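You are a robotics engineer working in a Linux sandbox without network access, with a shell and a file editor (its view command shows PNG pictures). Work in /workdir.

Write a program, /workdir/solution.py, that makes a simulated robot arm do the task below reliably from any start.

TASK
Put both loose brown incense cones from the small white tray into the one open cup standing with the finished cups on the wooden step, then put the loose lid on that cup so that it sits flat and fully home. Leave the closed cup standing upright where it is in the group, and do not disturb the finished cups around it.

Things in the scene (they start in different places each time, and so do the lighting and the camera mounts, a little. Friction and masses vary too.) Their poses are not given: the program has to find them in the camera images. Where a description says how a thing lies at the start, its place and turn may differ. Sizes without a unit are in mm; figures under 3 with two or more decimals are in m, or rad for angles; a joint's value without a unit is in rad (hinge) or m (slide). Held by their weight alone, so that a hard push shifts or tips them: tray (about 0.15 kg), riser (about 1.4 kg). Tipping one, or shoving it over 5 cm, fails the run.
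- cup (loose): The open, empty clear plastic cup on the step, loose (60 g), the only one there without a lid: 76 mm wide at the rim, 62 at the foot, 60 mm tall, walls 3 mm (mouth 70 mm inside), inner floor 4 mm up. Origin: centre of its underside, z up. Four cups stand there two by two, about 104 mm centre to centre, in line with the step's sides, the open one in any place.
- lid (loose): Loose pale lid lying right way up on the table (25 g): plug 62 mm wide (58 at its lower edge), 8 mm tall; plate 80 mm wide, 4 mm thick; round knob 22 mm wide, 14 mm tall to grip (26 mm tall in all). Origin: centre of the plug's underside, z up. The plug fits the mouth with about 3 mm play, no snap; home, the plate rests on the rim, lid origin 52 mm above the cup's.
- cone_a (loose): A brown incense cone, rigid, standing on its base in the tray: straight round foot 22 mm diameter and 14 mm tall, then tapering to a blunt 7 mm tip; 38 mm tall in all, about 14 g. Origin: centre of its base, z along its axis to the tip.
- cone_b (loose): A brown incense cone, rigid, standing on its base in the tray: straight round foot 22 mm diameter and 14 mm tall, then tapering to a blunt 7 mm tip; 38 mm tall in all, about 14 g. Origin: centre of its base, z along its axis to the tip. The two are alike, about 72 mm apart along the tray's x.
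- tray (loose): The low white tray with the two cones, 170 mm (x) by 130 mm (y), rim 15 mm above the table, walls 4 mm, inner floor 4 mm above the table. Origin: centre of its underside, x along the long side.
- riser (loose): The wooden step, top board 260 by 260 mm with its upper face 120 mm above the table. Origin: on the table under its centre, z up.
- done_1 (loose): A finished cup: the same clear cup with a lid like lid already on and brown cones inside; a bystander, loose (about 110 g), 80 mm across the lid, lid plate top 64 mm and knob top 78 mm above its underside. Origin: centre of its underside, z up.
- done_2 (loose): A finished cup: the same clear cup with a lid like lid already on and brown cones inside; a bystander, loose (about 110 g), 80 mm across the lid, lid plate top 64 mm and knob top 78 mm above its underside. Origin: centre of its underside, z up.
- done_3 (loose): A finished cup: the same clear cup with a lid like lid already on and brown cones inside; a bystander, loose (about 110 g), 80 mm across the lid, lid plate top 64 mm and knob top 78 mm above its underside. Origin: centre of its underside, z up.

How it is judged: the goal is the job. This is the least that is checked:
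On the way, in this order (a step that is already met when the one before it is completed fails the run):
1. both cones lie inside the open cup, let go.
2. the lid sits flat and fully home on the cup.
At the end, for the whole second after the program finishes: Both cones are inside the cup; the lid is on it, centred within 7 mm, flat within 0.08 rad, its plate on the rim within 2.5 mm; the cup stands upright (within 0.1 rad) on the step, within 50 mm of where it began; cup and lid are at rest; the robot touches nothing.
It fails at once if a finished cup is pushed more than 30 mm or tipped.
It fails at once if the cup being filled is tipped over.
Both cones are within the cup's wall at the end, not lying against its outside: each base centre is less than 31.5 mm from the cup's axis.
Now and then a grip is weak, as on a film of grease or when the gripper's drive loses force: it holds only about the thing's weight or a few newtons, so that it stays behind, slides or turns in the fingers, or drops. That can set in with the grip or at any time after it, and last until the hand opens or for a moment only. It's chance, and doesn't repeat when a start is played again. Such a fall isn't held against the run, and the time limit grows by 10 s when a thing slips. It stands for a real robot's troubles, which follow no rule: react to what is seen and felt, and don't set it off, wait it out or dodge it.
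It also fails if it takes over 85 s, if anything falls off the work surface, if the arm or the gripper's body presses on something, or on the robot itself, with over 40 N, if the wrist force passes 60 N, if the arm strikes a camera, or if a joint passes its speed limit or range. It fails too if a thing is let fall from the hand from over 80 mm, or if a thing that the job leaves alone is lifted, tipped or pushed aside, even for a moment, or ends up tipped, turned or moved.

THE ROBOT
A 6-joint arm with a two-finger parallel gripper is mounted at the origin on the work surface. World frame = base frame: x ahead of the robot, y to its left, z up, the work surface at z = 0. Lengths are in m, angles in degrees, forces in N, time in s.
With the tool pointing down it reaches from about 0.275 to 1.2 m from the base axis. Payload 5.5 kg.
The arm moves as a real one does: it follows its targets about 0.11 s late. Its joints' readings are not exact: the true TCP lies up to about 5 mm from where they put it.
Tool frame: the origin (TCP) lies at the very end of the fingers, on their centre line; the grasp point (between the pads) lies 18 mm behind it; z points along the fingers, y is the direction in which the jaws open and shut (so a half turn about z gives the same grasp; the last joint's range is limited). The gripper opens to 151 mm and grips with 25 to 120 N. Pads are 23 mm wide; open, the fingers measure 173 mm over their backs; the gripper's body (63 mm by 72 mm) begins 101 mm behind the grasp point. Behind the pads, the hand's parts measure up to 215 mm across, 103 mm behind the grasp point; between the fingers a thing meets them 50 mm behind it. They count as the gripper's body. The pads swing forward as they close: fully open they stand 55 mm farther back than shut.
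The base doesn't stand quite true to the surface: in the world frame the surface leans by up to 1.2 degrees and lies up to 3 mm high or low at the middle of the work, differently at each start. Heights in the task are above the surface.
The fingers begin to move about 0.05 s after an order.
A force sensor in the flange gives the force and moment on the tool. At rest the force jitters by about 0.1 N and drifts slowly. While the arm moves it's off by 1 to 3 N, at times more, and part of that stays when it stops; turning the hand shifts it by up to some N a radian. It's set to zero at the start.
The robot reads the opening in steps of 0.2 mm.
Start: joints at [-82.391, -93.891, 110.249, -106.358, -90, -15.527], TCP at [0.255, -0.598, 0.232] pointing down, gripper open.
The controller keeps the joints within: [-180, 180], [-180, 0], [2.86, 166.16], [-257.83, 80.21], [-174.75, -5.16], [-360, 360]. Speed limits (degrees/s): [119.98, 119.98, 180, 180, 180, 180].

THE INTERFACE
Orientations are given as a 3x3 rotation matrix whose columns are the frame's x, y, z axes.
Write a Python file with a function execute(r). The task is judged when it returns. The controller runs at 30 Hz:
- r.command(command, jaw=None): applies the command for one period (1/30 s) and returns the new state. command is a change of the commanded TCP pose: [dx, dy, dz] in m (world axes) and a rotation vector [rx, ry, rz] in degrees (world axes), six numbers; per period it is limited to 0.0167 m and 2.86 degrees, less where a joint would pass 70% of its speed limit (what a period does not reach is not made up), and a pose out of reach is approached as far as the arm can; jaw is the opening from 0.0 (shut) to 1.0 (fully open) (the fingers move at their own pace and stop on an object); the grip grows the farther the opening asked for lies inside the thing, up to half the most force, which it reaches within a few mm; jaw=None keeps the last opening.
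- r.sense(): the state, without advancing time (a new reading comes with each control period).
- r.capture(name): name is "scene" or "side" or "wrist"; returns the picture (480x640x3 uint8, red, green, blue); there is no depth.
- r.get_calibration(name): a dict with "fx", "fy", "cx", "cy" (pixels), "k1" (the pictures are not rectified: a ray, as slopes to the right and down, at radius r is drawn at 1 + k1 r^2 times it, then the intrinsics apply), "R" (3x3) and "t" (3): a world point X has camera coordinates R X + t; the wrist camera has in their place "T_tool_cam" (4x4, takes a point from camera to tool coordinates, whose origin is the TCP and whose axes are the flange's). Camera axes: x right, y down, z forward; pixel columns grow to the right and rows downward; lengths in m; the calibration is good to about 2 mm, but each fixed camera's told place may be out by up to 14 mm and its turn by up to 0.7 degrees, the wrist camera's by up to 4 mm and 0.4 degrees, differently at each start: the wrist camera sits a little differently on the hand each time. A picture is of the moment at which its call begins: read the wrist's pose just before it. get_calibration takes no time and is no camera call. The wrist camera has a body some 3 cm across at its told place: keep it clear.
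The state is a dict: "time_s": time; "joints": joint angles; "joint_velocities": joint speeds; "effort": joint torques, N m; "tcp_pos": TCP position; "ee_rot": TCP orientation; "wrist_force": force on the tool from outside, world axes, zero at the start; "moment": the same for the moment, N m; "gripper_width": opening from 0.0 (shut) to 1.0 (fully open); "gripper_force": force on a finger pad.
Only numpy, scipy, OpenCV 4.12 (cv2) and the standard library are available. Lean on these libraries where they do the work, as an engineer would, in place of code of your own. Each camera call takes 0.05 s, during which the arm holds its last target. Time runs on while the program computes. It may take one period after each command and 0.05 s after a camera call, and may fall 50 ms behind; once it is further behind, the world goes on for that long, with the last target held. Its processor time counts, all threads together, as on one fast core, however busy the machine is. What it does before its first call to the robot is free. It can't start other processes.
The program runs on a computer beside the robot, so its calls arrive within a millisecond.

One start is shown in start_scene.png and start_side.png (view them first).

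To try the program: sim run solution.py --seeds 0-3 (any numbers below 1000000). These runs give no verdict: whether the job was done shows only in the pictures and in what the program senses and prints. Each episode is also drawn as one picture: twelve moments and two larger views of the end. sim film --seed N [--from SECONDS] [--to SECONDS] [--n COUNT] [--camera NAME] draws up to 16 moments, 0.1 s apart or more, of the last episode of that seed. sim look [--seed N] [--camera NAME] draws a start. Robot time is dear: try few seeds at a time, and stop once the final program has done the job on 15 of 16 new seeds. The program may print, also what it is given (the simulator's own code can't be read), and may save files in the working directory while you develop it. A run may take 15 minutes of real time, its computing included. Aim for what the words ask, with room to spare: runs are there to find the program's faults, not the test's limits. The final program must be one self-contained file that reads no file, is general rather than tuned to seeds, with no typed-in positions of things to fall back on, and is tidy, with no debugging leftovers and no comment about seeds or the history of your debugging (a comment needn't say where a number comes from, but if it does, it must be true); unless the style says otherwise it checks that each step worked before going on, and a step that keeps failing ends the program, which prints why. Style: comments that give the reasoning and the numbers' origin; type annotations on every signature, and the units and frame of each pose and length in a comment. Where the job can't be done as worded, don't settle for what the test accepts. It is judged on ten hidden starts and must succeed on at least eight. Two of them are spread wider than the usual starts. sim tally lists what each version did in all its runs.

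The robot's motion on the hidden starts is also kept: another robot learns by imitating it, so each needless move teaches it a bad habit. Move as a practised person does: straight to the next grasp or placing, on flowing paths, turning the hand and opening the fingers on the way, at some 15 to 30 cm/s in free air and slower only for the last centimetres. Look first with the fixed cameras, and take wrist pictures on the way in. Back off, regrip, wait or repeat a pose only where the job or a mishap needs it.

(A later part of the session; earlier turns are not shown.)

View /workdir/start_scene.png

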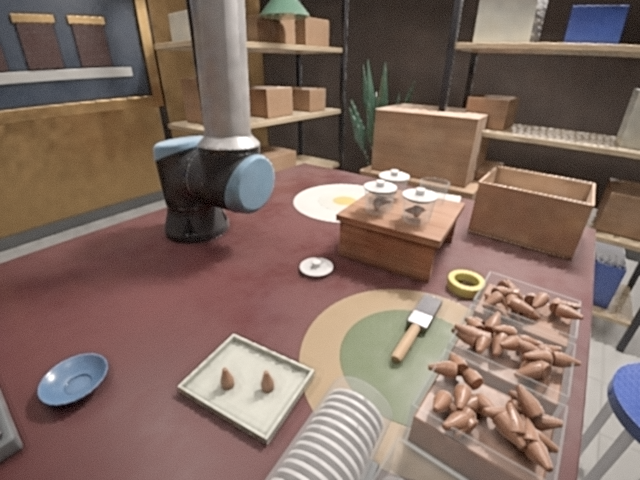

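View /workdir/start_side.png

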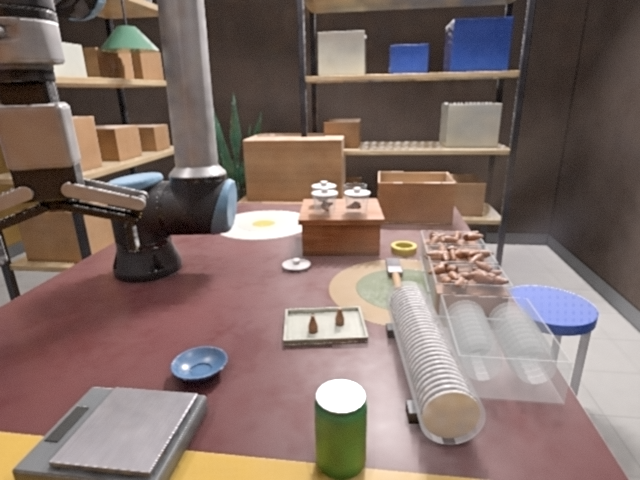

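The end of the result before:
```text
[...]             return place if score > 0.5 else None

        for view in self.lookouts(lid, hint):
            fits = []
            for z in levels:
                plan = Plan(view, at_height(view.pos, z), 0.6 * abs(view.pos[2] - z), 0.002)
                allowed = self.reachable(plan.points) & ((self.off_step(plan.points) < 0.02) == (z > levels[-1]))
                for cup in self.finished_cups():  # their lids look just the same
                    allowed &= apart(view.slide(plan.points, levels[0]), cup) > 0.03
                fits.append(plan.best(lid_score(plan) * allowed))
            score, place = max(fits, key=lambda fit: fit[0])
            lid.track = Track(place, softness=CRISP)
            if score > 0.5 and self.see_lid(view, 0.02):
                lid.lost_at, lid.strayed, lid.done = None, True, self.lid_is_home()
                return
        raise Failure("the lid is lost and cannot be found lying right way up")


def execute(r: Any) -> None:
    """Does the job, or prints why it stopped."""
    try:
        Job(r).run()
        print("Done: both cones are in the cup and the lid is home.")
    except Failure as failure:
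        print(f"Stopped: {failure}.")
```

```bash
cd /workdir && cat solution.py | head -700
```

```bash
cd /workdir && sed -n 700,1400p solution.py
```

```text
"""Put two incense cones into the open cup on the step, then close it with the loose lid.

The fixed cameras give rough places (a few cm). Wrist pictures taken on the way in refine them to
about a millimetre, after the wrist camera's mount has been calibrated on the hand's own outline.
The grip is felt throughout each carry, and a thing that slips is searched for and fetched again.

Conventions: lengths in m, angles in rad, forces in N. Points are in the world (base) frame unless
a comment names another. The hand points down but for one rare grasp, so its pose is [x, y, z, yaw], yaw being the
direction of the tool's x axis (the wrist camera's side). Pixels are (column, row). An outline is
an (N, 2, 3) array of short directed pieces with the brighter side on their left, as seen.
"""
from __future__ import annotations

from collections import deque
from dataclasses import dataclass
from typing import Any, Callable, Iterator, Sequence

import cv2
import numpy as np
from scipy.optimize import least_squares
from scipy.spatial.transform import Rotation

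cv2.setNumThreads(1)  # the processor time of all threads is counted

Array = np.ndarray
Channel = Callable[[Array], Array]  # float RGB (..., 3) -> one value per pixel
UP = np.array([0.0, 0.0, 1.0])

# Sizes from the task description (m).
CONE_PROFILE = ((0.011, 0.0), (0.011, 0.014), (0.0035, 0.038))  # (radius, height above the base)
TRAY_SIZE, TRAY_RIM, TRAY_FLOOR = (0.170, 0.130), 0.015, 0.004
LID_RADIUS, LID_PLATE, LID_PLUG = 0.040, 0.004, 0.008
CUP_RADII, CUP_HEIGHT, CUP_PITCH = (0.038, 0.035), 0.060, 0.104  # radii: outside and inside the rim
STEP_SIZE, STEP_HEIGHT = 0.260, 0.120
JAW_SPAN = 0.151
PERIOD = 1 / 30  # s

# Grasps (m).
OPEN = 0.046  # 12 mm spare on each side of a 22 mm cone or knob
TIP_SETBACK = 0.003  # the pads swing on an arc: at OPEN their tips stand this far behind the TCP
SQUEEZE = 0.017  # asked of the jaws on those 22 mm; measured to give about 40 N
LET_GO = 0.025  # frees a cone, yet leaves the fingers clear of the cup's wall
CONE_GRIP = 0.0055  # TCP above a standing cone's base: the pads get about 8 mm of its straight foot
KNOB_GRIP = 0.003  # TCP above the lid's plate: the pads get 10 mm of the knob
# Two cones fit side by side only 11 mm or more off the cup's axis, and the fingers cannot go that
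# far out. So the cone sits off-centre in the 23 mm pads and the hand supplies the rest.
PAD_OFFSET, HAND_OFFSET = 0.0065, 0.0055
# TCP below the rim at release. The fingers widen to fill the mouth 37 mm behind their tips
# (measured in pictures); DEEP leaves the cone about 18 mm to fall, so that it lands standing.
# SHALLOW keeps above a cone that is not where a tidy placing would have put it.
DEEP, SHALLOW = 0.031, 0.011

# Motion.
CRUISE, ACCEL, TURN_RATE = 0.28, 0.9, 1.2  # m/s, m/s^2, rad/s
CARRY_GAP = 0.060  # m from the rims up to whatever passes over them; the knobs take 18 mm of it
BUMP, TOUCH = 6.0, 3.0  # N upward; the sensor errs by about 3 N in motion, under 1 N when creeping
# Ground away from the tray is this uncertain in height (m), and is felt for at this speed (m/s):
# the table is so stiff that a touch at 12 mm/s was measured at 39 N.
GROUND_DOUBT, GROUND_SPEED = 0.012, 0.007
NUDGE = 0.004  # m: an overlap with an obstacle this small is within the doubt about its place
TRIES = 5  # mishaps with one thing before the program gives up

# Straight edges of the fully open hand's silhouette, the half at negative y: (from, to, samples),
# in mm in the tool frame. They were traced in start pictures, at the depth that makes the camera's
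# mounting error average zero over many starts.
HAND_EDGES = (
    ((9.0, -75.5, -56.6), (-9.0, -75.5, -56.6), 10),  # pad, inner edge of the tip
    ((11.5, -82.9, -57.8), (11.5, -76.1, -57.8), 6),  # fingertip, front edge
    ((11.5, -84.2, -88.8), (11.5, -84.1, -63.3), 6),  # finger's back
    ((13.5, -53.3, -106.8), (13.5, -13.5, -120.0), 14),  # link, leading edge
    ((13.5, -8.3, -125.0), (10.5, -8.3, -125.0), 3),  # link, inner end
)
# The hand at the OPEN width as boxes, measured in pictures: (height above the fingertips at which
# the box begins, half size along tool x, half size along tool y), in m.
HAND_BOXES = ((0.0, 0.012, 0.034), (0.037, 0.015, 0.042), (0.050, 0.025, 0.057), (0.119, 0.036, 0.042))


class Failure(Exception):
    """The job cannot go on; the message says why."""


class Mishap(Exception):
    """A step went wrong in a way that another try may mend."""

    def __init__(self, thing: Thing, why: str) -> None:
        super().__init__(f"{thing.name}: {why}")
        self.thing = thing


# --------------------------------------------------------------------------------------- geometry

def turn(angle: float) -> Array:
    """Rotation matrix about world z."""
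    return Rotation.from_rotvec(angle * UP).as_matrix()


def heading(yaw: float) -> Array:
    """Horizontal unit vector."""
    return np.array([np.cos(yaw), np.sin(yaw), 0.0])


def bearing(vector: Array) -> float:
    """Direction of a vector about world z."""
    return float(np.arctan2(vector[1], vector[0]))


def half_turn_nearest(yaw: float, wanted: float) -> float:
    """The yaw plus the whole number of half turns that brings it nearest to `wanted`."""
    return float(yaw + np.pi * np.round((wanted - yaw) / np.pi))


def at_height(point: Array, z: float) -> Array:
    """The point moved vertically to height z."""
    return np.append(point[:2], z)


def apart(points: Array, other: Array) -> Array:
    """Horizontal distance."""
    return np.hypot(points[..., 0] - other[0], points[..., 1] - other[1])


def smoothstep(x: Array) -> Array:
    """Rises from 0 to 1 over 0..1, with level ends."""
    x = np.clip(x, 0, 1)
    return x * x * (3 - 2 * x)


def arc_length(points: Array) -> Array:
    """Distance along a polyline at each of its points."""
    return np.append(0, np.cumsum(np.linalg.norm(np.diff(points, axis=0), axis=1)))


def resample(points: Array, along: Array, at: Array) -> Array:
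    """Interpolates points, given at the parameters `along`, at the parameters `at`."""
    return np.stack([np.interp(at, along, column) for column in points.T], axis=1)


def circle(radius: float, count: int = 48) -> Array:
    """Closed anticlockwise ring of points about the origin, at z = 0."""
    angle = np.linspace(0, 2 * np.pi, count + 1)
    return radius * np.stack([np.cos(angle), np.sin(angle), 0 * angle], axis=1)


def pieces(points: Array) -> Array:
    """Outline that runs through the points."""
    return np.stack([points[:-1], points[1:]], axis=1)


def polygon(corners: Array, spacing: float) -> Array:
    """Closed outline through the corners, in pieces about `spacing` long."""
    closed = np.vstack([corners, corners[:1]])
    along = arc_length(closed)
    return pieces(resample(closed, along, np.linspace(0, along[-1], round(along[-1] / spacing) + 1)))


def rectangle(size: Sequence[float], yaw: float) -> Array:
    """Anticlockwise outline of a rectangle about the origin."""
    corners = np.array([[1, -1, 0], [1, 1, 0], [-1, 1, 0], [-1, -1, 0]]) * (*size, 0) / 2
    return polygon(corners @ turn(yaw).T, 0.006)


# Models, each about its thing's reference point: the centre of the rim, of the plate's top face,
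# of a standing cone's base. The bright plate blooms in the picture and the faint rim shrinks; drawn
# 0.45 mm larger and 0.1 mm smaller, the heights judged from their size agree with those found by touch.
RIM_OUTSIDE, RIM_INSIDE = pieces(circle(CUP_RADII[0] - 0.0001)), pieces(circle(CUP_RADII[1] - 0.0001)[::-1])
LID_BODY = np.concatenate([circle(LID_RADIUS + 0.00045)[1:] - depth * UP for depth in (0, LID_PLATE)])
STANDING_CONE = np.concatenate([circle(radius, 20)[1:] + z * UP for radius, z in CONE_PROFILE])
# A fallen cone rests on its foot (axis level) or on its taper (dipping 17 degrees): split the
# difference. Its reference point is on the ground 15 mm along the axis, where it is best gripped.
LYING_CONE = Rotation.from_euler("y", 98, degrees=True).apply(STANDING_CONE - 0.015 * UP) + 0.011 * UP


def cone_body(axis: float | None) -> Array:
    """Points on a cone that stands (None) or lies with its tip towards the yaw `axis`."""
    return STANDING_CONE if axis is None else LYING_CONE @ turn(axis).T


# --------------------------------------------------------------------------------------- pictures

def sample(image: Array, pixels: Array) -> Array:
    """Image values at fractional pixels (..., 2)."""
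    grid = pixels.astype(np.float32).reshape(len(pixels), -1, 2)
    values = cv2.remap(image, grid, None, cv2.INTER_LINEAR, borderMode=cv2.BORDER_REPLICATE)
    return values.reshape(pixels.shape[:-1] + image.shape[2:])


def paleness(rgb: Array) -> Array:
    """High on white and on clear plastic, low on wood and table. The log cancels the exposure."""
    return np.log(np.minimum(np.minimum(rgb[..., 0], rgb[..., 1]), rgb[..., 2]) + 60)


def brightness(rgb: Array) -> Array:
    """High on any lit surface, low on the black fingers."""
    return np.log(np.maximum(np.maximum(rgb[..., 0], rgb[..., 1]), rgb[..., 2]) + 60)


def warmth(rgb: Array) -> Array:
    """High on a brown cone, near zero on the white tray and on the shadows in it."""
    return (rgb[..., 0] - rgb[..., 2]) / 100


@dataclass
class View:
    """A picture with the camera that took it."""

    image: Array
    lens: dict[str, Any]
    rot: Array  # the camera's axes as columns, world frame
    pos: Array  # the camera's centre, world frame, m
    hand: Array | None = None  # mask of the pixels that the hand covers

    def project(self, points: Array) -> Array:
        """Pixels of world points, with the lens distortion."""
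        local = (points - self.pos) @ self.rot
        slope = local[..., :2] / np.maximum(local[..., 2:], 1e-3)
        # Capped, or the distortion would fold far-off points back into the picture.
        r2 = np.minimum(slope[..., :1] ** 2 + slope[..., 1:] ** 2, 2.5)
        lens = self.lens
        return slope * (1 + lens["k1"] * r2) * (lens["fx"], lens["fy"]) + (lens["cx"], lens["cy"])

    def shows(self, pixels: Array) -> Array:
        """Which pixels lie in the picture and clear of the hand."""
        rows, columns = self.image.shape[:2]
        u, v = pixels[..., 0], pixels[..., 1]
        seen = (u > 3) & (u < columns - 4) & (v > 3) & (v < rows - 4)
        return seen if self.hand is None else seen & (sample(self.hand, pixels) == 0)

    def slide(self, points: Array, z: float) -> Array:
        """World points moved along their lines of sight to height z."""
        return self.pos + (points - self.pos) * (z - self.pos[2]) / (points[..., 2:] - self.pos[2])

    def silhouette(self, body: Array, place: Array) -> Array:
        """Outline of a convex body standing at `place`, about the body's reference point."""
        flat = self.slide(body + place, place[2])[:, :2].astype(np.float32)
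        return polygon(body[cv2.convexHull(flat, returnPoints=False)[:, 0]], 0.0025)


class Plan:
    """A picture redrawn as a map of a horizontal plane, where things in it have their true shape."""

    def __init__(self, view: View, centre: Array, half: float | tuple[float, float], cell: float) -> None:
        """The map reaches `half` m each way from the world point `centre`, in cells of `cell` m."""
        self.cell = cell
        counts = np.rint(np.broadcast_to(half, 2) / cell).astype(int)
        x, y = np.meshgrid(*(np.arange(-n, n + 1) * cell for n in counts))
        self.points = centre + np.dstack([x, y, 0 * x])
        pixels = view.project(self.points)
        self.rgb = sample(view.image, pixels).astype(np.float32)
        self.seen = view.shows(pixels)

    def slopes(self, soft: float) -> list[Array]:
        """Direction in which the paleness rises. It saturates at `soft`, so faint edges count fully."""
        gx, gy = self._gradient(paleness(self.rgb))
        scale = self.seen / (cv2.magnitude(gx, gy) + np.float32(soft))
        return [gx * scale, gy * scale]

    def creases(self, soft: float) -> list[Array]:
        """Colour edges of either sign, as doubled angles. Hue outweighs shade, to ignore shadows."""
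        logs = np.log(self.rgb + 10)
        grey = logs.mean(axis=2, keepdims=True)
        gx, gy = self._gradient(3 * (logs - grey) + 0.6 * grey)
        xx, yy, xy = (product.mean(axis=2) for product in (gx * gx, gy * gy, gx * gy))
        scale = self.seen / (xx + yy + np.float32(soft**2))
        return [(xx - yy) * scale, 2 * xy * scale]

    @staticmethod
    def _gradient(values: Array) -> tuple[Array, Array]:
        smooth = cv2.GaussianBlur(values, (0, 0), 0.7)
        return cv2.Sobel(smooth, -1, 1, 0, scale=1 / 8), cv2.Sobel(smooth, -1, 0, 1, scale=1 / 8)

    def match(self, field: list[Array], outline: Array, doubled: bool = False) -> Array:
        """How well (-1..1) the outline, put at each cell, agrees with slopes or (doubled) creases."""
        cells = np.rint(outline.mean(axis=1)[:, :2] / self.cell).astype(int)
        along = outline[:, 1] - outline[:, 0]
        left = (np.arctan2(along[:, 1], along[:, 0]) + np.pi / 2) * (2 if doubled else 1)
        half = np.abs(cells).max()
        kernel = np.zeros((2 * half + 1, 2 * half + 1, 2), np.float32)
        np.add.at(kernel, (cells[:, 1] + half, cells[:, 0] + half), np.c_[np.cos(left), np.sin(left)] / len(left))
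        return sum(cv2.filter2D(field[i], -1, kernel[..., i], borderType=cv2.BORDER_CONSTANT) for i in (0, 1))

    def disc(self, radius: float) -> Array:
        """A round kernel."""
        return cv2.getStructuringElement(cv2.MORPH_ELLIPSE, (2 * round(radius / self.cell) + 1,) * 2)

    def mean(self, values: Array, radius: float) -> Array:
        """Average over a disc about each cell."""
        disc = self.disc(radius).astype(np.float32)
        return cv2.filter2D(values.astype(np.float32), -1, disc / disc.sum())

    def tint(self, radius: float) -> Array:
        """How much more coloured a disc is than white things are under tinted light."""
        return np.maximum(self.mean((brightness(self.rgb) - paleness(self.rgb)) * self.seen, radius) - 0.08, 0)

    def brown(self) -> Array:
        """Cells of the cones' hue, 16 to 27 degrees in pictures; the table's is near 0, the beige mat's 35."""
        hsv = cv2.cvtColor(self.rgb, cv2.COLOR_RGB2HSV)
        return (hsv[..., 0] > 9) & (hsv[..., 0] < 29) & (hsv[..., 1] > 0.13) & self.seen

    def shifted(self, score: Array, offset: Array) -> Array:
        """At each cell, the score found `offset` away from it."""
        move = np.c_[np.eye(2), -np.rint(offset[:2] / self.cell)]
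        return cv2.warpAffine(score, move, score.shape[::-1], flags=cv2.INTER_NEAREST)

    def best(self, score: Array) -> tuple[float, Array]:
        """The highest score and its world point."""
        index = np.unravel_index(np.argmax(score), score.shape)
        return float(score[index]), self.points[index].copy()

    def peaks(self, score: Array, count: int, spacing: float) -> list[tuple[float, Array]]:
< truncated lines 310-419 >
...blur of soft edges."""
        gaps = [(((view.project(points + guess[:3]) - edges) * left).sum(axis=1) + guess[3]) * 0.6**age
                for age, (view, points, edges, left) in enumerate(reversed(marks))]
        return np.concatenate(gaps + [[(guess[2] - self.expected_z) / 0.008, guess[3] / self.softness]])

    def _solve(self, guess: Array, marks: list[Mark], noise: float) -> Array:
        return least_squares(self._misfit, guess, args=(marks,), loss="cauchy", f_scale=noise,
                             x_scale=[1e-3, 1e-3, 3e-3, 1], ftol=1e-3, max_nfev=20).x

    def add(self, view: View, channel: Channel, outline: Array, start: Array, reach: float, need: float) -> bool:
        """Fits the outline from the place `start`; keeps the result if the share `need` of it agrees."""
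        guess = np.append(start, 0)
        for pixels in (reach, min(reach, 2.5)):
            edges, left, good = find_edges(view, channel, outline + guess[:3], pixels)
            if good.mean() < need:
                return False
            mark = (view, outline.mean(axis=1)[good], edges[good], left[good])
            guess = self._solve(guess, [mark], pixels / 3)
        if np.sum(np.abs(self._misfit(guess, [mark])[:-2]) < 1.2) < need * len(outline):
            return False
        # Earlier pictures no longer apply to a thing that has been moved.
        self.marks = ((self.marks if apart(guess, self.place) < 0.007 else []) + [mark])[-self.memory:]
        self.place = self._solve(guess, self.marks, 1.0)[:3]
        return True


# ----------------------------------------------------------------------- survey by the fixed cameras

def table_plan(view: View, z: float, cell: float) -> Plan:
    """Map at height z of the work surface ahead of the robot: x 0.2 to 0.9 m, y within 0.65 m."""
    return Plan(view, np.array([0.55, 0.0, z]), (0.35, 0.65), cell)


def survey_tray(scene: View) -> tuple[Array, float, list[Array]]:
    """The tray's centre (at rim height), its yaw, and the bases of its two cones."""
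    plan = table_plan(scene, TRAY_RIM, 0.005)
    slopes, tint = plan.slopes(0.025), plan.tint(0.055)
    fits = [(*plan.best(plan.match(slopes, rectangle(TRAY_SIZE, yaw)) - 3 * tint), yaw)
            for yaw in np.linspace(0, np.pi, 24, endpoint=False)]
    score, tray, yaw = max(fits, key=lambda fit: fit[0])
    plan = Plan(scene, tray, 0.1, 0.002)
    inside = (np.abs((plan.points - tray) @ turn(yaw))[..., :2] < np.divide(TRAY_SIZE, 2) - 0.018).all(axis=2)
    cones = plan.peaks(plan.mean(warmth(plan.rgb), 0.011) * inside, 2, 0.045)
    if score < 0.25 or cones[1][0] < 0.1:  # half of what the dimmest true ones score
        raise Failure("the scene camera shows no tray with two cones")
    return tray, yaw, [at_height(place, TRAY_FLOOR) for _, place in cones]


def survey_lid(scene: View) -> tuple[float, Array]:
    """Score and place of the best lid on the table."""
    plan = table_plan(scene, LID_PLUG + LID_PLATE, 0.003)
    return plan.best(lid_score(plan))


def survey_cups(scene: View, side: View) -> tuple[Array, Array]:
    """The open cup's rim centre, and its offset from the middle of the four cups.

    A clear cup hardly shows from afar, so this seeks three lids on a square with one corner bare.
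    """
    corners = circle(CUP_PITCH / np.sqrt(2), 48)[:-1]  # 12 entries on is a quarter turn
    scores = []
    for view in (side, scene):
        plan = table_plan(view, STEP_HEIGHT + CUP_HEIGHT + LID_PLATE, 0.005)
        lids = cv2.dilate(np.maximum(lid_score(plan), 0), plan.disc(0.008))
        at_corner = np.array([plan.shifted(lids, corner) for corner in corners])
        scores.append(sum(np.roll(at_corner, 12 * k, axis=0) for k in (1, 2, 3)) - 0.5 * at_corner)
    # Both cameras see the lids at a grazing angle, so their calibration errors put them as much as
    # 90 mm apart along the line of sight (about y) and half that across it.
    total = scores[1] + [cv2.dilate(layer, np.ones((37, 19), np.uint8)) for layer in scores[0]]
    bare = int(np.argmax(total.max(axis=(1, 2))))
    score, middle = plan.best(total[bare])
    if score < 2.4:  # six views of a lid at 0.4 each
        raise Failure("the fixed cameras show no group of finished cups")
    return middle + corners[bare] - LID_PLATE * UP, corners[bare]


# ----------------------------------------------------------------------------------------- motion

def rounded(points: Sequence[Array], cuts: Sequence[float]) -> Array:
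    """A polyline whose inner corners become parabolas that begin up to `cuts` m before them."""
    path = [points[0]]
    u = np.linspace(0, 1, 16)[:, None]
    for i, cut in enumerate(cuts, start=1):
        ends = []
        for j in (i - 1, i + 1):
            leg = points[j] - points[i]
            share = 1.0 if j in (0, len(points) - 1) else 0.5  # an inner leg serves two corners
            ends.append(points[i] + leg * min(share, cut / (np.linalg.norm(leg) + 1e-9)))
        path.extend((1 - u) ** 2 * ends[0] + 2 * u * (1 - u) * points[i] + u**2 * ends[1])
    return np.array(path + [points[-1]])


def schedule(poses: Array, speed: float, last: float) -> Array:
    """One pose per period along a path of poses, from `speed` to an arrival at `last` (m/s)."""
    along = arc_length(poses[:, :3])
    at = np.linspace(0, along[-1], max(int(along[-1] / 0.002), 4) + 1)
    poses, step = resample(poses, along, at), max(at[1], 1e-6)
    bend = np.linalg.norm(np.gradient(np.gradient(poses[:, :3], step, axis=0), step, axis=0), axis=1)
    twist = np.abs(np.gradient(poses[:, 3], step))
    # The last term eases off over the final few centimetres, where a contact is possible.
    limit = np.minimum.reduce([np.sqrt(1.3 * ACCEL / (bend + 1e-6)), TURN_RATE / (twist + 1e-6),
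                               np.minimum(CRUISE, last + 3.5 * (at[-1] - at))])
    limit[0], limit[-1] = speed, min(last, 0.02)
    # The squared speed may change by 2 a s over a distance s, going forward and going back.
    gain = 2 * ACCEL * at
    square = np.minimum(np.minimum.accumulate(limit**2 - gain) + gain,
                        np.minimum.accumulate((limit**2 + gain)[::-1])[::-1] - gain)
    pace = np.sqrt(np.maximum(square, 1e-6))
    times = np.append(0, np.cumsum(2 * step / (pace[1:] + pace[:-1])))
    return resample(poses, times, np.linspace(0, times[-1], int(times[-1] / PERIOD) + 2))[1:]


# Something done on the way when this much path (m) is left; it may return a new goal (world, m).
Event = tuple[float, Callable[[], "Array | None"]]


class Arm:
    """The robot, with its commanded pose kept here because commands are only changes to it."""

    def __init__(self, robot: Any) -> None:
        self.robot = robot
        self.state = robot.sense()
        self.target = np.append(self.tcp, bearing(self.state["ee_rot"][:, 0]))  # [x, y, z, yaw]
        self.opening = OPEN  # m, asked of the jaws with every command
        self.lifts: deque[float] = deque([0.0], maxlen=24)  # recent upward wrist forces, N
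        self.lens = robot.get_calibration("wrist")
        self.camera = calibrate_wrist(robot.capture("wrist"), self.lens)  # axes and centre, tool frame

    @property
    def tcp(self) -> Array:
        """Measured TCP position, world frame, m."""
        return self.state["tcp_pos"]

    @property
    def width(self) -> float:
        """Measured opening, m."""
        return self.state["gripper_width"] * JAW_SPAN

    @property
    def pressed(self) -> float:
        """Upward force above its recent level (N), which is free of the sensor's drift."""
        return self.lifts[-1] - float(np.median(self.lifts))

    @property
    def empty(self) -> bool:
        """The jaws reached the width asked and feel nothing. A weak grip leaves them on the thing."""
        return self.width < SQUEEZE + 0.001 and self.state["gripper_force"] < 1.0

    def step(self, pose: Array) -> None:
        """Commands a pose for one period, kept within what the controller carries out in full."""
        change = pose - self.target
        change /= max(1.0, np.linalg.norm(change[:3]) / 0.014, abs(change[3]) / 0.045)
        self.state = self.robot.command([*change[:3], 0, 0, np.degrees(change[3])], self.opening / JAW_SPAN)
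        self.target = self.target + change
        self.lifts.append(self.state["wrist_force"][2])

    def wait(self, seconds: float) -> None:
        """Holds the commanded pose."""
        for _ in range(round(seconds / PERIOD)):
            self.step(self.target)

    def set_jaws(self, opening: float) -> None:
        """Moves the jaws (m) and waits for them: 0.05 s to begin, then 0.16 m/s as measured."""
        seconds = 0.11 + abs(opening - self.width) / 0.16
        self.opening = opening
        self.wait(seconds)

    def stop_pressing(self) -> None:
        """Takes the target, which runs ahead of the arm, back to just above where the arm is."""
        self.step(np.append(self.tcp + 0.0005 * UP, self.target[3]))

    def creep_down(self, depth: float, speed: float) -> bool:
        """Lowers the hand by at most `depth` m at `speed` m/s; True if it stopped on a touch."""
        for _ in range(round(depth / speed / PERIOD)):
            self.step(self.target - (0, 0, speed * PERIOD, 0))
            if self.pressed > TOUCH:
                self.stop_pressing()
                return True
        return False

    def travel(self, path: Array, yaw: float, last: float = 0.2, events: Sequence[Event] = (),
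               watch: Callable[[], None] | None = None) -> bool:
        """Follows a path (world points) while turning to `yaw`, arriving at `last` m/s.

        `watch` is called every period. Returns False if the hand met something on its way down.
        """
        along = arc_length(path)
        at = np.linspace(0, along[-1], 200)
        # The hand turns in free air: once it has drawn clear, and before it closes in.
        begin, end = min(0.03, 0.15 * at[-1]), at[-1] - min(0.06, 0.4 * at[-1])
        yaws = self.target[3] + (yaw - self.target[3]) * smoothstep((at - begin) / (end - begin + 1e-9))
        ahead = schedule(np.c_[resample(path, along, at), yaws], 0.0, last)
        events = sorted(events, key=lambda event: -event[0])
        while len(ahead):
            before = self.target
            self.step(ahead[0])
            move = (self.target - before)[:3]
            if move[2] < 0 and self.pressed > BUMP:
                self.stop_pressing()
                return False
            if watch:
                watch()
            ahead = ahead[1:]
            rest = np.vstack([self.target, ahead])
            along = arc_length(rest[:, :3])
            if events and along[-1] < events[0][0]:
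                goal = events.pop(0)[1]()
                if goal is not None and len(ahead):
                    # Bend the rest of the path to the new goal, finishing before the last descent.
                    span = max(along[-1] - 0.06, 0.6 * along[-1])
                    rest[:, :3] += smoothstep(along / span)[:, None] * (goal - rest[-1, :3])
                    ahead = schedule(rest, np.linalg.norm(move) / PERIOD, last)
        return True

    def rise(self, height: float) -> None:
        """Moves straight up by `height` m."""
        self.travel(np.array([self.target[:3], self.target[:3] + height * UP]), self.target[3])

    def lean(self, rotation: Array) -> None:
        """Turns the hand about the TCP by a rotation vector (world axes) in a second; undo it before any yaw."""
        for share in np.diff(smoothstep(np.linspace(0, 1, 31))):
            self.state = self.robot.command([0, 0, 0, *np.degrees(rotation * share)], self.opening / JAW_SPAN)
        self.wait(0.8)  # the force reading shifts with the lean: refill its history

    def fixed_view(self, name: str) -> View:
        """A picture from a fixed camera."""
        lens = self.robot.get_calibration(name)
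        return View(self.robot.capture(name), lens, lens["R"].T, -lens["R"].T @ lens["t"])

    def wrist_view(self, load: float = 0.0) -> View:
        """A wrist picture in which the hand, and a held thing of radius `load` m, are masked."""
        self.state = self.robot.sense()
        local = View(self.robot.capture("wrist"), self.lens, *self.camera)
        # Corners of the hand's parts in the tool frame, a few mm oversize.
        pad = self.width / 2
        finger = np.array([[0.014, pad - 0.002, 0], [0.014, pad + 0.015, 0], [0.016, pad + 0.022, -0.036],
                           [0.026, pad + 0.040, -0.050], [0.026, 0.038, -0.165], [0.016, 0.006, -0.165],
                           [-0.014, pad - 0.002, 0]])
        body = np.array([[0.02, y, z] for y in (-0.04, 0.04) for z in (-0.13, -0.18)])
        hand = np.zeros(local.image.shape[:2], np.uint8)
        for part in (finger, finger * (1, -1, 1), body, circle(load) + 0.004 * UP):
            cv2.fillConvexPoly(hand, cv2.convexHull(local.project(part).astype(np.int32)), 255)
        rot = self.state["ee_rot"]
        return View(local.image, self.lens, rot @ local.rot, self.tcp + rot @ local.pos, hand)


# -------------------------------------------------------------------------------------------- job

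@dataclass(eq=False)
class Thing:
    """A cone or the lid, and how far the job has got with it."""

    name: str
    track: Track
    load: float  # radius that it covers in the hand, m
    axis: float | None = None  # yaw towards the tip of a lying cone
    side: int = 1  # +1 or -1: the side of the pads, along tool x, on which a standing cone is held
    lost_at: Array | None = None  # world point near which it went missing, m
    strayed: bool = False  # it has left its first place, so the ground under it is unmeasured
    before: tuple[View, Array] | None = None  # the cup without it, and the hand's pose for that picture
    done: bool = False
    mishaps: int = 0


class Job:
    """What is known of the scene, and the steps of the task."""

    def __init__(self, robot: Any) -> None:
        self.arm = arm = Arm(robot)
        self.scene, side = arm.fixed_view("scene"), arm.fixed_view("side")
        self.tray, self.tray_yaw, cones = survey_tray(self.scene)
        cones.sort(key=lambda place: apart(place, arm.tcp))
        self.cones = [Thing(f"cone {n}", Track(place, memory=4), 0.024) for n, place in enumerate(cones, start=1)]
        score, lid = survey_lid(self.scene)
        if score < 0.5:
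            raise Failure("the scene camera shows no loose lid")
        self.lid = Thing("lid", Track(lid, softness=CRISP), LID_RADIUS + 0.005)
        cup, self.corner = survey_cups(self.scene, side)  # corner: from the group's middle to the open cup
        self.cup = Track(cup)
        self.step_seen: tuple[float, Array, float] | None = None  # score, centre, yaw; only after a mishap
        self.table = 0.0  # z of the table under the tray, m
        self.free = heading(self.facing(self.tray))  # unit vector from the cup's axis towards room for a cone
```

```text
        self.free = heading(self.facing(self.tray))  # unit vector from the cup's axis towards room for a cone
        self.tidy = True  # any cone in the cup was stood to one side on purpose
        self.held: Thing | None = None
        self.unconfirmed: Thing | None = None  # a cone let go in the cup but not yet seen there

    def run(self) -> None:
        """Takes the next step with the first unfinished thing, until the lid is seen to be home."""
        while not self.lid.done:
            thing = next(thing for thing in (*self.cones, self.lid) if not thing.done)
            if thing is self.lid:
                recover, pick, put = self.recover_lid, self.pick_lid, self.seat_lid
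            else:
                recover, pick, put = self.recover_cone, self.pick_cone, self.deliver_cone
            try:
                (put if self.held else pick if thing.lost_at is None else recover)(thing)
            except Mishap as mishap:
                print(f"{self.arm.state['time_s']:.1f} s, {mishap}")
                mishap.thing.mishaps += 1
                if mishap.thing.mishaps >= TRIES:
                    raise Failure(f"{TRIES} tries went wrong, the last with {mishap}") from mishap

    # ---- the lie of the land

    def step_pose(self) -> tuple[Array, float]:
        """Centre of the step's top face, and its yaw. Judged from the cups, it may be 25 mm out."""
        if self.step_seen:
            return self.step_seen[1:]
        return self.cup.place - self.corner - CUP_HEIGHT * UP, bearing(self.corner) + np.pi / 4

    def off_step(self, points: Array) -> Array:
        """How far (m) points lie outside the step's square, horizontally; negative inside."""
        centre, yaw = self.step_pose()
        local = (points - centre) @ turn(yaw)
        return np.maximum(np.abs(local[..., 0]), np.abs(local[..., 1])) - STEP_SIZE / 2

    def finished_cups(self) -> list[Array]:
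        """Their rim centres."""
        return [self.cup.place - self.corner + turn(k * np.pi / 2) @ self.corner for k in (1, 2, 3)]

    def facing(self, source: Array) -> float:
        """The yaw for bringing something from `source` to the cup.

        With the camera 70 degrees to the right of the way, the cup stays clear of the hand in the
        picture, and the hand points roughly away from the base as it does when picking.
        """
        return bearing(self.cup.place - source) - np.radians(70)

    def reachable(self, points: Array) -> Array:
        """Whether the hand can go to the points while staying well away from the scene camera."""
        radius = apart(points, np.zeros(2))
        return (radius > 0.29) & (radius < 1.0) & (apart(points, self.scene.pos) > 0.2)

    def route(self, goal: Array, above: float = 0.1, hang: float = 0.0) -> Array:
        """A flowing path: up, across (over the cups where they are in the way), and down from `above` m.

        `hang` is how far the held thing reaches below the TCP.
        """
        start = self.arm.target[:3]
        safe = self.cup.place[2] + CARRY_GAP + hang
        line = np.linspace(start, goal, 60)
        over = np.flatnonzero(self.off_step(line) < 0.06)  # 60 mm: the half width of the hand
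        leaves_step, ends_on_step = 0 in over, len(line) - 1 in over
        vias = []  # (corner, how early the path may begin to round it)
        if apart(start, goal) > 0.02:
            if leaves_step and start[2] < safe:
                vias.append((at_height(start, safe), 0.045))
            elif start[2] < self.table + 0.07:
                vias.append((at_height(start, self.table + 0.08), 0.06))
            if len(over) and not leaves_step and (goal[2] < safe or start[2] < safe):
                vias.append((at_height(line[over[0]], safe), 0.09))
            if len(over) and not ends_on_step and goal[2] < safe:
                vias.append((at_height(line[over[-1]], safe), 0.09))
            if ends_on_step and goal[2] < safe:
                vias.append((at_height(goal, safe), 0.045))
            elif above:
                vias.append((goal + above * UP, 0.07))
        elif start[2] > goal[2] + 0.03:
            vias.append((at_height(goal, (2 * start[2] + goal[2]) / 3), 0.02))
        return rounded([start, *(corner for corner, _ in vias), goal], [cut for _, cut in vias])

    def hover(self, point: Array, yaw: float, hang: float = 0.0) -> None:
        """Goes to a point in free air and lets the lagging arm settle there."""
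        self.arm.travel(self.route(point, 0.0, hang), yaw, watch=self.feel_grip)
        self.arm.wait(0.2)

    # ---- looking

    def acquire_cones(self, view: View, cones: list[Thing]) -> None:
        """Moves the surveyed places of cones onto the warm spots on neutral ground that a picture shows."""
        first = cones[0].track.place
        plan = Plan(view, first + 0.012 * UP, 0.15, 0.002)
        warm = warmth(plan.rgb) * plan.seen
        spots = plan.mean(warm, 0.009) - 2 * plan.mean(np.abs(warm), 0.028)  # about 0.2 on a cone
        if not any(cone.track.marks for cone in cones):
            # The survey's error, under 55 mm, is common to the tray and both cones: seek the pair.
            # Should only one be in view, the smaller shift decides which it is.
            loose = cv2.dilate(np.maximum(spots, 0), plan.disc(0.01))
            pair = plan.mean(sum(plan.shifted(loose, cone.track.place - first) for cone in cones), 0.01)
            distance = apart(plan.points, first)
            score, place = plan.best((pair - 0.3 * distance) * (distance < 0.055))
            if score > 0.06:
                shift = (place - first) * (1, 1, 0)
                self.tray = self.tray + shift
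                for cone in cones:
                    cone.track.place = cone.track.place + shift
        for cone in cones:
            score, place = plan.best(spots * (apart(plan.points, cone.track.place) < 0.025))
            if score > 0.06 and not cone.track.marks:
                cone.track.place = at_height(place, cone.track.place[2])

    def see_cones(self, wanted: Thing) -> bool:
        """Refines the places of the cones that still stand where they began.

        True if `wanted` was seen, and not for the first time: its height takes two pictures.
        """
        view = self.arm.wrist_view()
        cones = [cone for cone in self.cones if not (cone.done or cone.strayed)]
        if not all(cone.track.marks for cone in cones):
            self.acquire_cones(view, cones)
        seen = [cone for cone in cones if cone.track.add(
            view, warmth, view.silhouette(STANDING_CONE, cone.track.place), cone.track.place, 8, 0.6)]
        if seen:
            self.table = seen[0].track.place[2] - TRAY_FLOOR
        return wanted in seen and len(wanted.track.marks) > 1

    def see_lid(self, view: View, reach: float) -> bool:
        """Refines the lid's place, sought up to `reach` m from where it is thought to be."""
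        track = self.lid.track
        plan = Plan(view, track.place, reach + 0.05, 0.002)
        score, place = plan.best(lid_score(plan) * (apart(plan.points, track.place) < reach))
        return score > 0.3 and track.add(view, paleness, view.silhouette(LID_BODY, place), place, 6, 0.4)

    def see_cup(self, view: View) -> bool:
        """Refines the open cup's place. The first time, the search covers the neighbouring places too."""
        first, guess = not self.cup.marks, self.cup.place
        plan = Plan(view, guess, 0.18, 0.0015) if first else Plan(view, guess, 0.075, 0.001)
        score, place = plan.best(rim_score(plan))
        if score < 0.22 or not self.cup.add(view, paleness, np.concatenate([RIM_OUTSIDE, RIM_INSIDE]), place, 2.5, 0.3):
            return False
        if first and apart(place, guess) > 0.08:
            # Too far for a calibration error: the survey took another corner for the bare one.
            self.corner = min((turn(k * np.pi / 2) @ self.corner for k in range(4)),
                              key=lambda corner: apart(place - corner, guess - self.corner))
        return True

    def see_step(self, view: View) -> None:
        """Measures the step's top, keeping the best fit so far. It is sought about the cups, once they are seen."""
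        if not (self.cup.marks or self.see_cup(view)) or self.off_step(view.pos) > -0.02:
            return  # from beside the step, the foot of its side would pass for the edge of its top
        middle = self.cup.place - self.corner - CUP_HEIGHT * UP
        plan = Plan(view, middle, 0.22, 0.002)
        creases, shift = plan.creases(0.03), apart(plan.points, middle)
        for yaw in bearing(self.corner) + np.radians(np.arange(33, 58, 1.5)):
            fit = plan.match(creases, rectangle((STEP_SIZE, STEP_SIZE), yaw), doubled=True)
            score, centre = plan.best((fit - 0.5 * shift) * (shift < 0.04))
            if score > (self.step_seen[0] if self.step_seen else 0.2):  # one whole side gives 0.25
                self.step_seen = score, centre, yaw

    def cup_floor(self, view: View) -> tuple[Plan, Array]:
        """Map of the cup at the height of a cone's foot, and the cells inside the wall."""
        floor = self.cup.place - (CUP_HEIGHT - 0.012) * UP
        plan = Plan(view, floor, 0.04, 0.001)
        return plan, apart(plan.points, floor) < 0.027

    def shows_floor(self, view: View) -> bool:
        """Whether the hand leaves enough of the cup's floor in sight for a cone on it to show."""
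        plan, inside = self.cup_floor(view)
        return bool(plan.seen[inside].mean() > 0.85)

    def new_in_cup(self, old: View, new: View) -> Array | None:
        """The world point on the cup's floor where something has appeared between two pictures, if any.

        The cones are the colour of the wood below them, but their shading changes the log of the red
        channel by 0.2 or more; from a like viewpoint an unchanged floor differs by far less.
        """
        (before, inside), (after, _) = self.cup_floor(old), self.cup_floor(new)
        seen = before.seen & after.seen
        change = cv2.GaussianBlur(np.log((after.rgb[..., 0] + 10) / (before.rgb[..., 0] + 10)), (0, 0), 1.2)
        change = np.abs(change - np.median(change[seen])) * (seen & inside)
        score, place = after.best(after.mean(change, 0.012))
        return place if score > 0.11 else None

    # ---- steps shared by the cones and the lid

    def lose(self, thing: Thing, near: Array, why: str) -> Mishap:
        """Notes that a thing has to be searched for about the point `near`."""
        self.held, thing.lost_at, thing.done = None, near.copy(), False
        return Mishap(thing, why)

    def feel_grip(self) -> None:
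        """Breaks off a carry as soon as the fingers are empty."""
        if self.held and self.arm.empty:
            raise self.lose(self.held, self.arm.tcp, "it slipped from the fingers")

    def leave_cup(self) -> None:
        """On the way out: opens the fingers for the next grasp and checks that the cone is in the cup.

        The cone was felt until it was let go inside the mouth, and that has to do if the hand hides the floor.
        """
        self.arm.opening = OPEN
        cone, self.unconfirmed = self.unconfirmed, None
        view = self.arm.wrist_view()
        if cone.before and self.shows_floor(view) and self.new_in_cup(cone.before[0], view) is None:
            raise self.lose(cone, self.cup.place, "it does not show in the cup")

    def approach(self, aim: Callable[[], Array], yaw: float, see: Callable[[], bool], looks: Sequence[float],
                 last: float, hang: float = 0.0, enough: float = 0.0) -> bool:
        """Moves to `aim()` (TCP, world), calling `see` to refine it when `looks` m of path are left.

        Looking ends early once a picture corrects the aim by less than `enough` m. The hand does not
        go down on what it has not seen. Returns False if it met something before the end.
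        """
        thing = self.held or next(thing for thing in (*self.cones, self.lid) if not thing.done)
        corrections: list[float] = []

        def look(left: float) -> Array | None:
            if corrections and corrections[-1] < enough:
                return None
            old = aim()
            if see():
                corrections.append(float(np.linalg.norm(aim() - old)))
            # By the last look there is room to bend the path by a fifth of what is left of it.
            if left == looks[-1] and (not corrections or apart(aim(), old) > left / 5):
                if self.held:
                    raise Mishap(thing, "the open cup was not clearly seen")
                raise self.lose(thing, aim(), "it is not where it was expected")
            return aim()

        path = self.route(aim(), hang=hang)
        events: list[Event] = [(left, lambda left=left: look(left)) for left in looks]
        if self.unconfirmed:
            # 0.18 m out the hand is about where it pictured the cup on the way in.
            events.append((max(arc_length(path)[-1] - 0.18, looks[0] + 0.001), self.leave_cup))
        return self.arm.travel(path, yaw, last, events, self.feel_grip)

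    def grip(self, thing: Thing) -> None:
        """Closes the fingers and checks that they stopped on something about 22 mm wide."""
        self.arm.set_jaws(SQUEEZE)
        if self.arm.empty or self.arm.width > 0.03:
            raise self.lose(thing, self.arm.tcp, "the fingers did not close on it")
        self.held, thing.before = thing, None

    def carry_to_cup(self, aim: Callable[[], Array], yaw: float, looks: Sequence[float], last: float,
                     hang: float) -> bool:
        """Brings the held thing to `aim()`, refining the cup's place; False if it met something early."""
        thing = self.held

        def see() -> bool:
            view = self.arm.wrist_view(thing.load)
            seen = self.see_cup(view)
            if seen and self.shows_floor(view):
                thing.before = view, np.append(self.arm.tcp, bearing(self.arm.state["ee_rot"][:, 0]))
            return seen

        # After a mishap the hand may be too near, or so turned that it and its load would hide the cup.
        # It then comes in from the nearer of the two sides that give the camera a clear view.
        way = (self.cup.place - self.arm.tcp) @ turn(yaw)
        if apart(way, np.zeros(2)) < 0.15 or not np.radians(30) < abs(bearing(way)) < np.radians(100):
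            sides = [self.cup.place + turn(yaw) @ (-0.04, y, 0.1) for y in (-0.12, 0.12)]
            self.hover(min(sides, key=lambda side: apart(side, self.arm.tcp) + (not self.reachable(side))), yaw, hang)
        return self.approach(aim, yaw, see, looks, last, hang, enough=0.003)

    # ---- cones

    def pick_cone(self, cone: Thing) -> None:
        """Grips a cone, off-centre towards the side of the cup on which it is to stand."""
        cone.side = 1 if self.free @ heading(self.facing(self.tray)) > 0 else -1
        if cone.strayed:
            self.pick_stray_cone(cone)
< truncated lines 270-317 >
... lid lies where the hand cannot get at it without disturbing something")

        def aim() -> Array:
            return lid.track.place + KNOB_GRIP * UP

        def see() -> bool:
            return self.see_lid(self.arm.wrist_view(), 0.02 if lid.track.marks else 0.07)

        if not self.approach(aim, yaw, see, (0.045,) if lid.strayed else (0.15, 0.045), last=0.04):
            self.arm.rise(0.004)  # a lid that lies askew meets the fingers early, its knob still between them
        self.grip(lid)

    def seat_lid(self, lid: Thing) -> None:
        """Lowers the lid until the rim is felt, lets go, and checks from above that it is home."""

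        def aim() -> Array:
            return self.cup.place + (LID_PLATE + KNOB_GRIP + 0.004) * UP  # 4 mm short of home

        hang = KNOB_GRIP + LID_PLATE + LID_PLUG
        yaw = bearing(self.cup.place) if lid.strayed else self.facing(self.arm.tcp)
        if self.carry_to_cup(aim, yaw, (0.17, 0.14), last=0.012, hang=hang):
            self.arm.creep_down(0.011, 0.012)  # measured to press with about 10 N
        self.held = None
        self.arm.set_jaws(0.034)
        self.arm.rise(0.07)
        lid.track, lid.strayed = Track(self.cup.place + LID_PLATE * UP, softness=CRISP), True
        self.arm.opening = OPEN
        if not self.see_lid(self.arm.wrist_view(), 0.04):
            raise self.lose(lid, self.cup.place, "it does not show on the cup")
        if not self.lid_is_home():
            raise Mishap(lid, "it does not sit flat on the cup")
        lid.done = True

    def lid_is_home(self) -> bool:
        """Home, it is at most 3 mm off centre; with its plug on the rim it is at least 6 mm off.

        The height, good to about 2 mm, tells of a lid that a cone holds up.
        """
        place = self.lid.track.place
        return bool(apart(place, self.cup.place) < 0.005 and place[2] - self.cup.place[2] < LID_PLATE + 0.0035)

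    # ---- after a mishap

    def free_fingers(self) -> None:
        """Opens the fingers and lets a dropped thing come to rest."""
        if self.arm.target[2] < self.cup.place[2] + 0.02 and self.off_step(self.arm.tcp) < 0:
            self.arm.rise(self.cup.place[2] + 0.03 - self.arm.target[2])  # opened in the cup, they would lift it
        self.arm.set_jaws(OPEN)
        self.arm.wait(0.2)

    def look_down(self, place: Array) -> View | None:
        """A wrist picture of a place from above the cups' height, if the arm can get there."""
        # The clear part of the picture lies about 60 mm to the camera's side of the TCP.
        point = at_height(place, self.cup.place[2] + CARRY_GAP + 0.01) - 0.06 * heading(bearing(place))
        if not self.reachable(point):
            return None
        self.hover(point, bearing(place))
        view = self.arm.wrist_view()
        self.see_step(view)
        return view

    def lookouts(self, thing: Thing, hint: Callable[[], Array | None]) -> Iterator[View]:
        """Wrist pictures of ever less likely places: where it was lost, the hint, then round the step."""
        lost = thing.lost_at
        if lost[2] < self.table + 0.1 and self.off_step(lost) > 0.06:  # it cannot have gone far
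            self.hover(at_height(lost, self.table + 0.11), self.arm.target[3])
            yield self.arm.wrist_view()

        def places() -> Iterator[Array | None]:
            yield lost
            yield hint()
            middle = self.cup.place - self.corner
            yield middle
            yield from (middle + 0.21 * heading(bearing(lost - middle) + k * np.pi / 3) for k in range(6))

        for place in places():
            if place is not None and (view := self.look_down(place)):
                yield view

    def mind_step(self, place: Array) -> None:
        """Takes a look at the step if a thing has to be fetched from near it and it is still unmeasured."""
        if not self.step_seen and place[2] < self.cup.place[2] and self.off_step(place) < 0.13:
            self.look_down(self.step_pose()[0])

    def recover_cone(self, cone: Thing) -> None:
        """Finds a lost cone: in the cup, on the table or in the tray, or on the step."""
        self.free_fingers()
        if cone.before and apart(cone.lost_at, self.cup.place) < 0.15:
            pose = cone.before[1]
            self.hover(pose[:3], pose[3])
            place = self.new_in_cup(cone.before[0], self.arm.wrist_view())
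            if place is not None:
                cone.lost_at, cone.done = None, True
                self.free, self.tidy = heading(bearing(self.cup.place - place)), False
                return
        for view in self.lookouts(cone, self.new_brown_spot):
            if self.spot_cone(cone, view):
                self.mind_step(cone.track.place)
                cone.lost_at, cone.strayed = None, True
                return
        if apart(cone.lost_at, self.cup.place) > 0.025:
            raise Failure(f"{cone.name} is lost and cannot be found")
        print(f"{cone.name} left the hand over the cup's mouth and is nowhere outside, so it is in the cup.")
        cone.lost_at, cone.done, self.tidy = None, True, False

    def new_brown_spot(self) -> Array | None:
        """Where the scene camera shows brown on the table that it did not show at the start."""
        old, new = (table_plan(view, 0.011, 0.003) for view in (self.scene, self.arm.fixed_view("scene")))
        changed = np.abs(np.log((new.rgb + 10) / (old.rgb + 10))).max(axis=2) > 0.15
        fresh = changed & new.brown() & (self.off_step(self.scene.slide(new.points, STEP_HEIGHT / 2)) > 0.02)
        score, place = new.best(new.mean(fresh, 0.011) - 2 * new.mean(fresh, 0.04))  # a spot, not a shadow
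        return place if score > 0.2 else None

    def spot_cone(self, cone: Thing, view: View) -> bool:
        """Seeks a stray cone anywhere in a picture, first at table height, then on the step."""
        step = self.cup.place[2] - CUP_HEIGHT
        for ground in (self.table + TRAY_FLOOR / 2, step):
            below = at_height(view.pos, ground)
            plan = Plan(view, below + 0.011 * UP, 0.55 * (view.pos[2] - ground), 0.002)
            allowed = self.reachable(plan.points)
            for other in self.cones:
                if other is not cone and not other.done:
                    allowed &= apart(plan.points, other.track.place) > 0.018
            # Wood is brown too, so the step's edges and the cones in the cups must be left out.
            clutter = np.zeros(allowed.shape)
            if ground == step:
                allowed &= self.off_step(plan.points) < -0.015
                for cup in (self.cup.place, *self.finished_cups()):
                    allowed &= (apart(plan.points, cup) > 0.04) & (apart(view.slide(plan.points, cup[2]), cup) > 0.045)
            else:
                in_sight = self.off_step(view.slide(plan.points, step))
                allowed &= (self.off_step(plan.points) > -0.01) & (in_sight > 0)
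                clear = allowed & (self.off_step(plan.points) > 0.005) & (in_sight > 0.005)
                # Broad brown that runs on 30 to 45 mm out, past a cone's end, is a handle or the stock in the bins.
                broad = cv2.morphologyEx((plan.brown() & clear).astype(np.uint8), cv2.MORPH_OPEN, plan.disc(0.006))
                clutter = (45**2 * plan.mean(broad, 0.045) - 30**2 * plan.mean(broad, 0.030)) / (45**2 - 30**2)
            rough = np.max([scores for scores, _ in cone_poses(view, plan, below, 12)], axis=0) - 2 * clutter
            fits = [(0.0, below, None)]
            for score, peak in plan.peaks(rough * allowed, 3, 0.02):
                if score > 0.25:  # the coarse map gives a lying cone only about 0.4
                    score, place, axis = fit_cone(view, at_height(peak, ground))
                    fits.append((score - 2 * clutter[apart(plan.points, peak) < 0.001].mean(), place, axis))
            score, place, axis = max(fits, key=lambda fit: fit[0])
            if score > 0.6:  # about 0.8 for a cone on the table, 0.65 on wood, under 0.6 for wood alone
                cone.track, cone.axis = Track(place), axis
                return True
        return False

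    def clear_yaw(self, thing: Thing, place: Array, offset: float) -> tuple[float, float]:
        """The yaw that keeps the open hand clearest of its surroundings at a stray thing, and the gap left (m).

        `place` is at the fingertips' level and `offset` m along tool x from the TCP.
        """
        centre, step_yaw = self.step_pose()
        tray = rectangle(TRAY_SIZE, self.tray_yaw)[:, 0] + at_height(self.tray, self.table + TRAY_RIM)
        tall = [rectangle((STEP_SIZE, STEP_SIZE), step_yaw)[:, 0] + centre, circle(CUP_RADII[0]) + self.cup.place]
        tall += [circle(LID_RADIUS) + cup + LID_PLATE * UP for cup in self.finished_cups()]
        tall += [circle(LID_RADIUS if other is self.lid else 0.011) + other.track.place + 0.014 * UP
                 for other in (*self.cones, self.lid) if other is not thing and not other.done]

        def clearance(yaw: float, tops: Array) -> float:
            x, y, z = np.abs((tops - place) @ turn(yaw) + (offset, 0, 0)).T
            return min(np.min(np.maximum(x - half_x, y - half_y)[(tops[:, 2] > place[2]) & (z > low)], initial=0.01)
                       for low, half_x, half_y in HAND_BOXES)

        now, tall = self.arm.target[3], np.vstack(tall)
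        if thing.axis is None:
            best, yaws = now, bearing(place) + np.radians(np.arange(-90, 91, 10))
        else:  # the jaws must close across a lying cone, and turn it into line from 20 degrees off
            best = half_turn_nearest(thing.axis, bearing(place))
            yaws = best + np.radians([-20, -10, 0, 10, 20])
        yaw = max(yaws, key=lambda yaw: 3 * clearance(yaw, tall) + clearance(yaw, tray) - 0.008 * abs(yaw - best))
        return float(yaw), clearance(yaw, tall)

    def pick_stray_cone(self, cone: Thing) -> None:
        """Grips a cone that stands or lies anywhere, finding the ground under it by touch."""
        arm, ground = self.arm, cone.track.place[2]

        def grasp() -> tuple[Array, float, float]:
            offset = cone.side * PAD_OFFSET if cone.axis is None else 0.0
            yaw, gap = self.clear_yaw(cone, cone.track.place, offset)
            return cone.track.place - offset * heading(yaw), yaw, gap

        point, yaw, gap = grasp()
        if gap < 0.005 and ground < self.table + TRAY_RIM and self.off_step(point) < 0.065:
            self.pick_cone_by_step(cone)
            return
        if gap < -NUDGE:
            raise Failure(f"{cone.name} lies where the hand cannot get at it without disturbing something")
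        if apart(arm.tcp, point) > 0.02 or arm.tcp[2] > point[2] + 0.12:  # seen only from afar so far
            self.hover(point + 0.085 * UP, yaw)
            score, place, axis = fit_cone(arm.wrist_view(), cone.track.place)
            if score < 0.45:
                raise self.lose(cone, point, "it is not where it was expected")
            cone.track, cone.axis = Track(place), axis
            point, yaw, _ = grasp()
        if arm.travel(self.route(point + (GROUND_DOUBT - TIP_SETBACK) * UP), yaw, last=GROUND_SPEED):
            arm.creep_down(2 * GROUND_DOUBT, GROUND_SPEED)
        early = arm.tcp[2] + TIP_SETBACK - ground
        if early > TRAY_RIM + 0.003:
            raise self.lose(cone, point, "the fingers met something on the way down")
        # A finger that landed on the tray's rim can still take the cone's upper half from there.
        on_rim = early > 0.007 and apart(point, self.tray) < 0.13
        arm.rise(TIP_SETBACK + (0.0 if on_rim else CONE_GRIP if cone.axis is None else 0.003))
        self.grip(cone)

    def pick_cone_by_step(self, cone: Thing) -> None:
        """Grips a cone at the foot of the step, with the jaws along its side and the hand leaning away.

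        At 30 degrees the gripper's body clears the step's top by 25 mm. The cone is taken however
        it lies, end to end if need be, so the jaws open wider than it is long.
        """
        arm, place = self.arm, cone.track.place
        centre, step_yaw = self.step_pose()
        out = max((heading(step_yaw + k * np.pi / 2) for k in range(4)), key=lambda side: side @ (place - centre))
        if not self.reachable(place + 0.2 * out):  # where the wrist will be
            raise Failure(f"{cone.name} lies behind the step, out of the arm's reach")
        lean, yaw = np.radians(30) * np.cross(UP, out), half_turn_nearest(bearing(out), bearing(place))
        middle = place if cone.axis is None else place + 0.004 * heading(cone.axis)
        point = middle + (GROUND_DOUBT + 0.002) * UP
        retreat = point + 0.12 * Rotation.from_rotvec(lean).apply(UP)
        arm.opening = 0.058
        self.hover(retreat, yaw)
        arm.lean(lean)
        if arm.travel(np.array([retreat, point]), yaw, last=GROUND_SPEED):
            arm.creep_down(2 * GROUND_DOUBT, GROUND_SPEED)
        arm.rise(0.006)  # from this opening the tips swing 5 mm forward as they close
        arm.set_jaws(SQUEEZE)
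        arm.travel(np.array([arm.target[:3], retreat]), yaw)
        arm.lean(-lean)
        if arm.empty:
            raise self.lose(cone, place, "the fingers did not close on it")
        self.held, cone.before, cone.axis = cone, None, yaw  # held askew, it is placed like a lying one

    def recover_lid(self, lid: Thing) -> None:
        """Finds the lost lid: on the cup, on the other lids, on the step or on the table."""
        self.free_fingers()
        rim, tall = self.cup.place[2], LID_PLUG + LID_PLATE
        levels = (rim + LID_PLATE, rim + LID_PLATE + tall, rim - CUP_HEIGHT + tall, self.table + tall)

        def hint() -> Array | None:
            score, place = survey_lid(self.arm.fixed_view("scene"))
            return place if score > 0.5 else None

        for view in self.lookouts(lid, hint):
            fits = []
            for z in levels:
                plan = Plan(view, at_height(view.pos, z), 0.6 * abs(view.pos[2] - z), 0.002)
                allowed = self.reachable(plan.points) & ((self.off_step(plan.points) < 0.02) == (z > levels[-1]))
                for cup in self.finished_cups():  # their lids look just the same
                    allowed &= apart(view.slide(plan.points, levels[0]), cup) > 0.03
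                fits.append(plan.best(lid_score(plan) * allowed))
            score, place = max(fits, key=lambda fit: fit[0])
            lid.track = Track(place, softness=CRISP)
            if score > 0.5 and self.see_lid(view, 0.02):
                lid.lost_at, lid.strayed, lid.done = None, True, self.lid_is_home()
                return
        raise Failure("the lid is lost and cannot be found lying right way up")


def execute(r: Any) -> None:
    """Does the job, or prints why it stopped."""
    try:
        Job(r).run()
        print("Done: both cones are in the cup and the lid is home.")
    except Failure as failure:
        print(f"Stopped: {failure}.")
```

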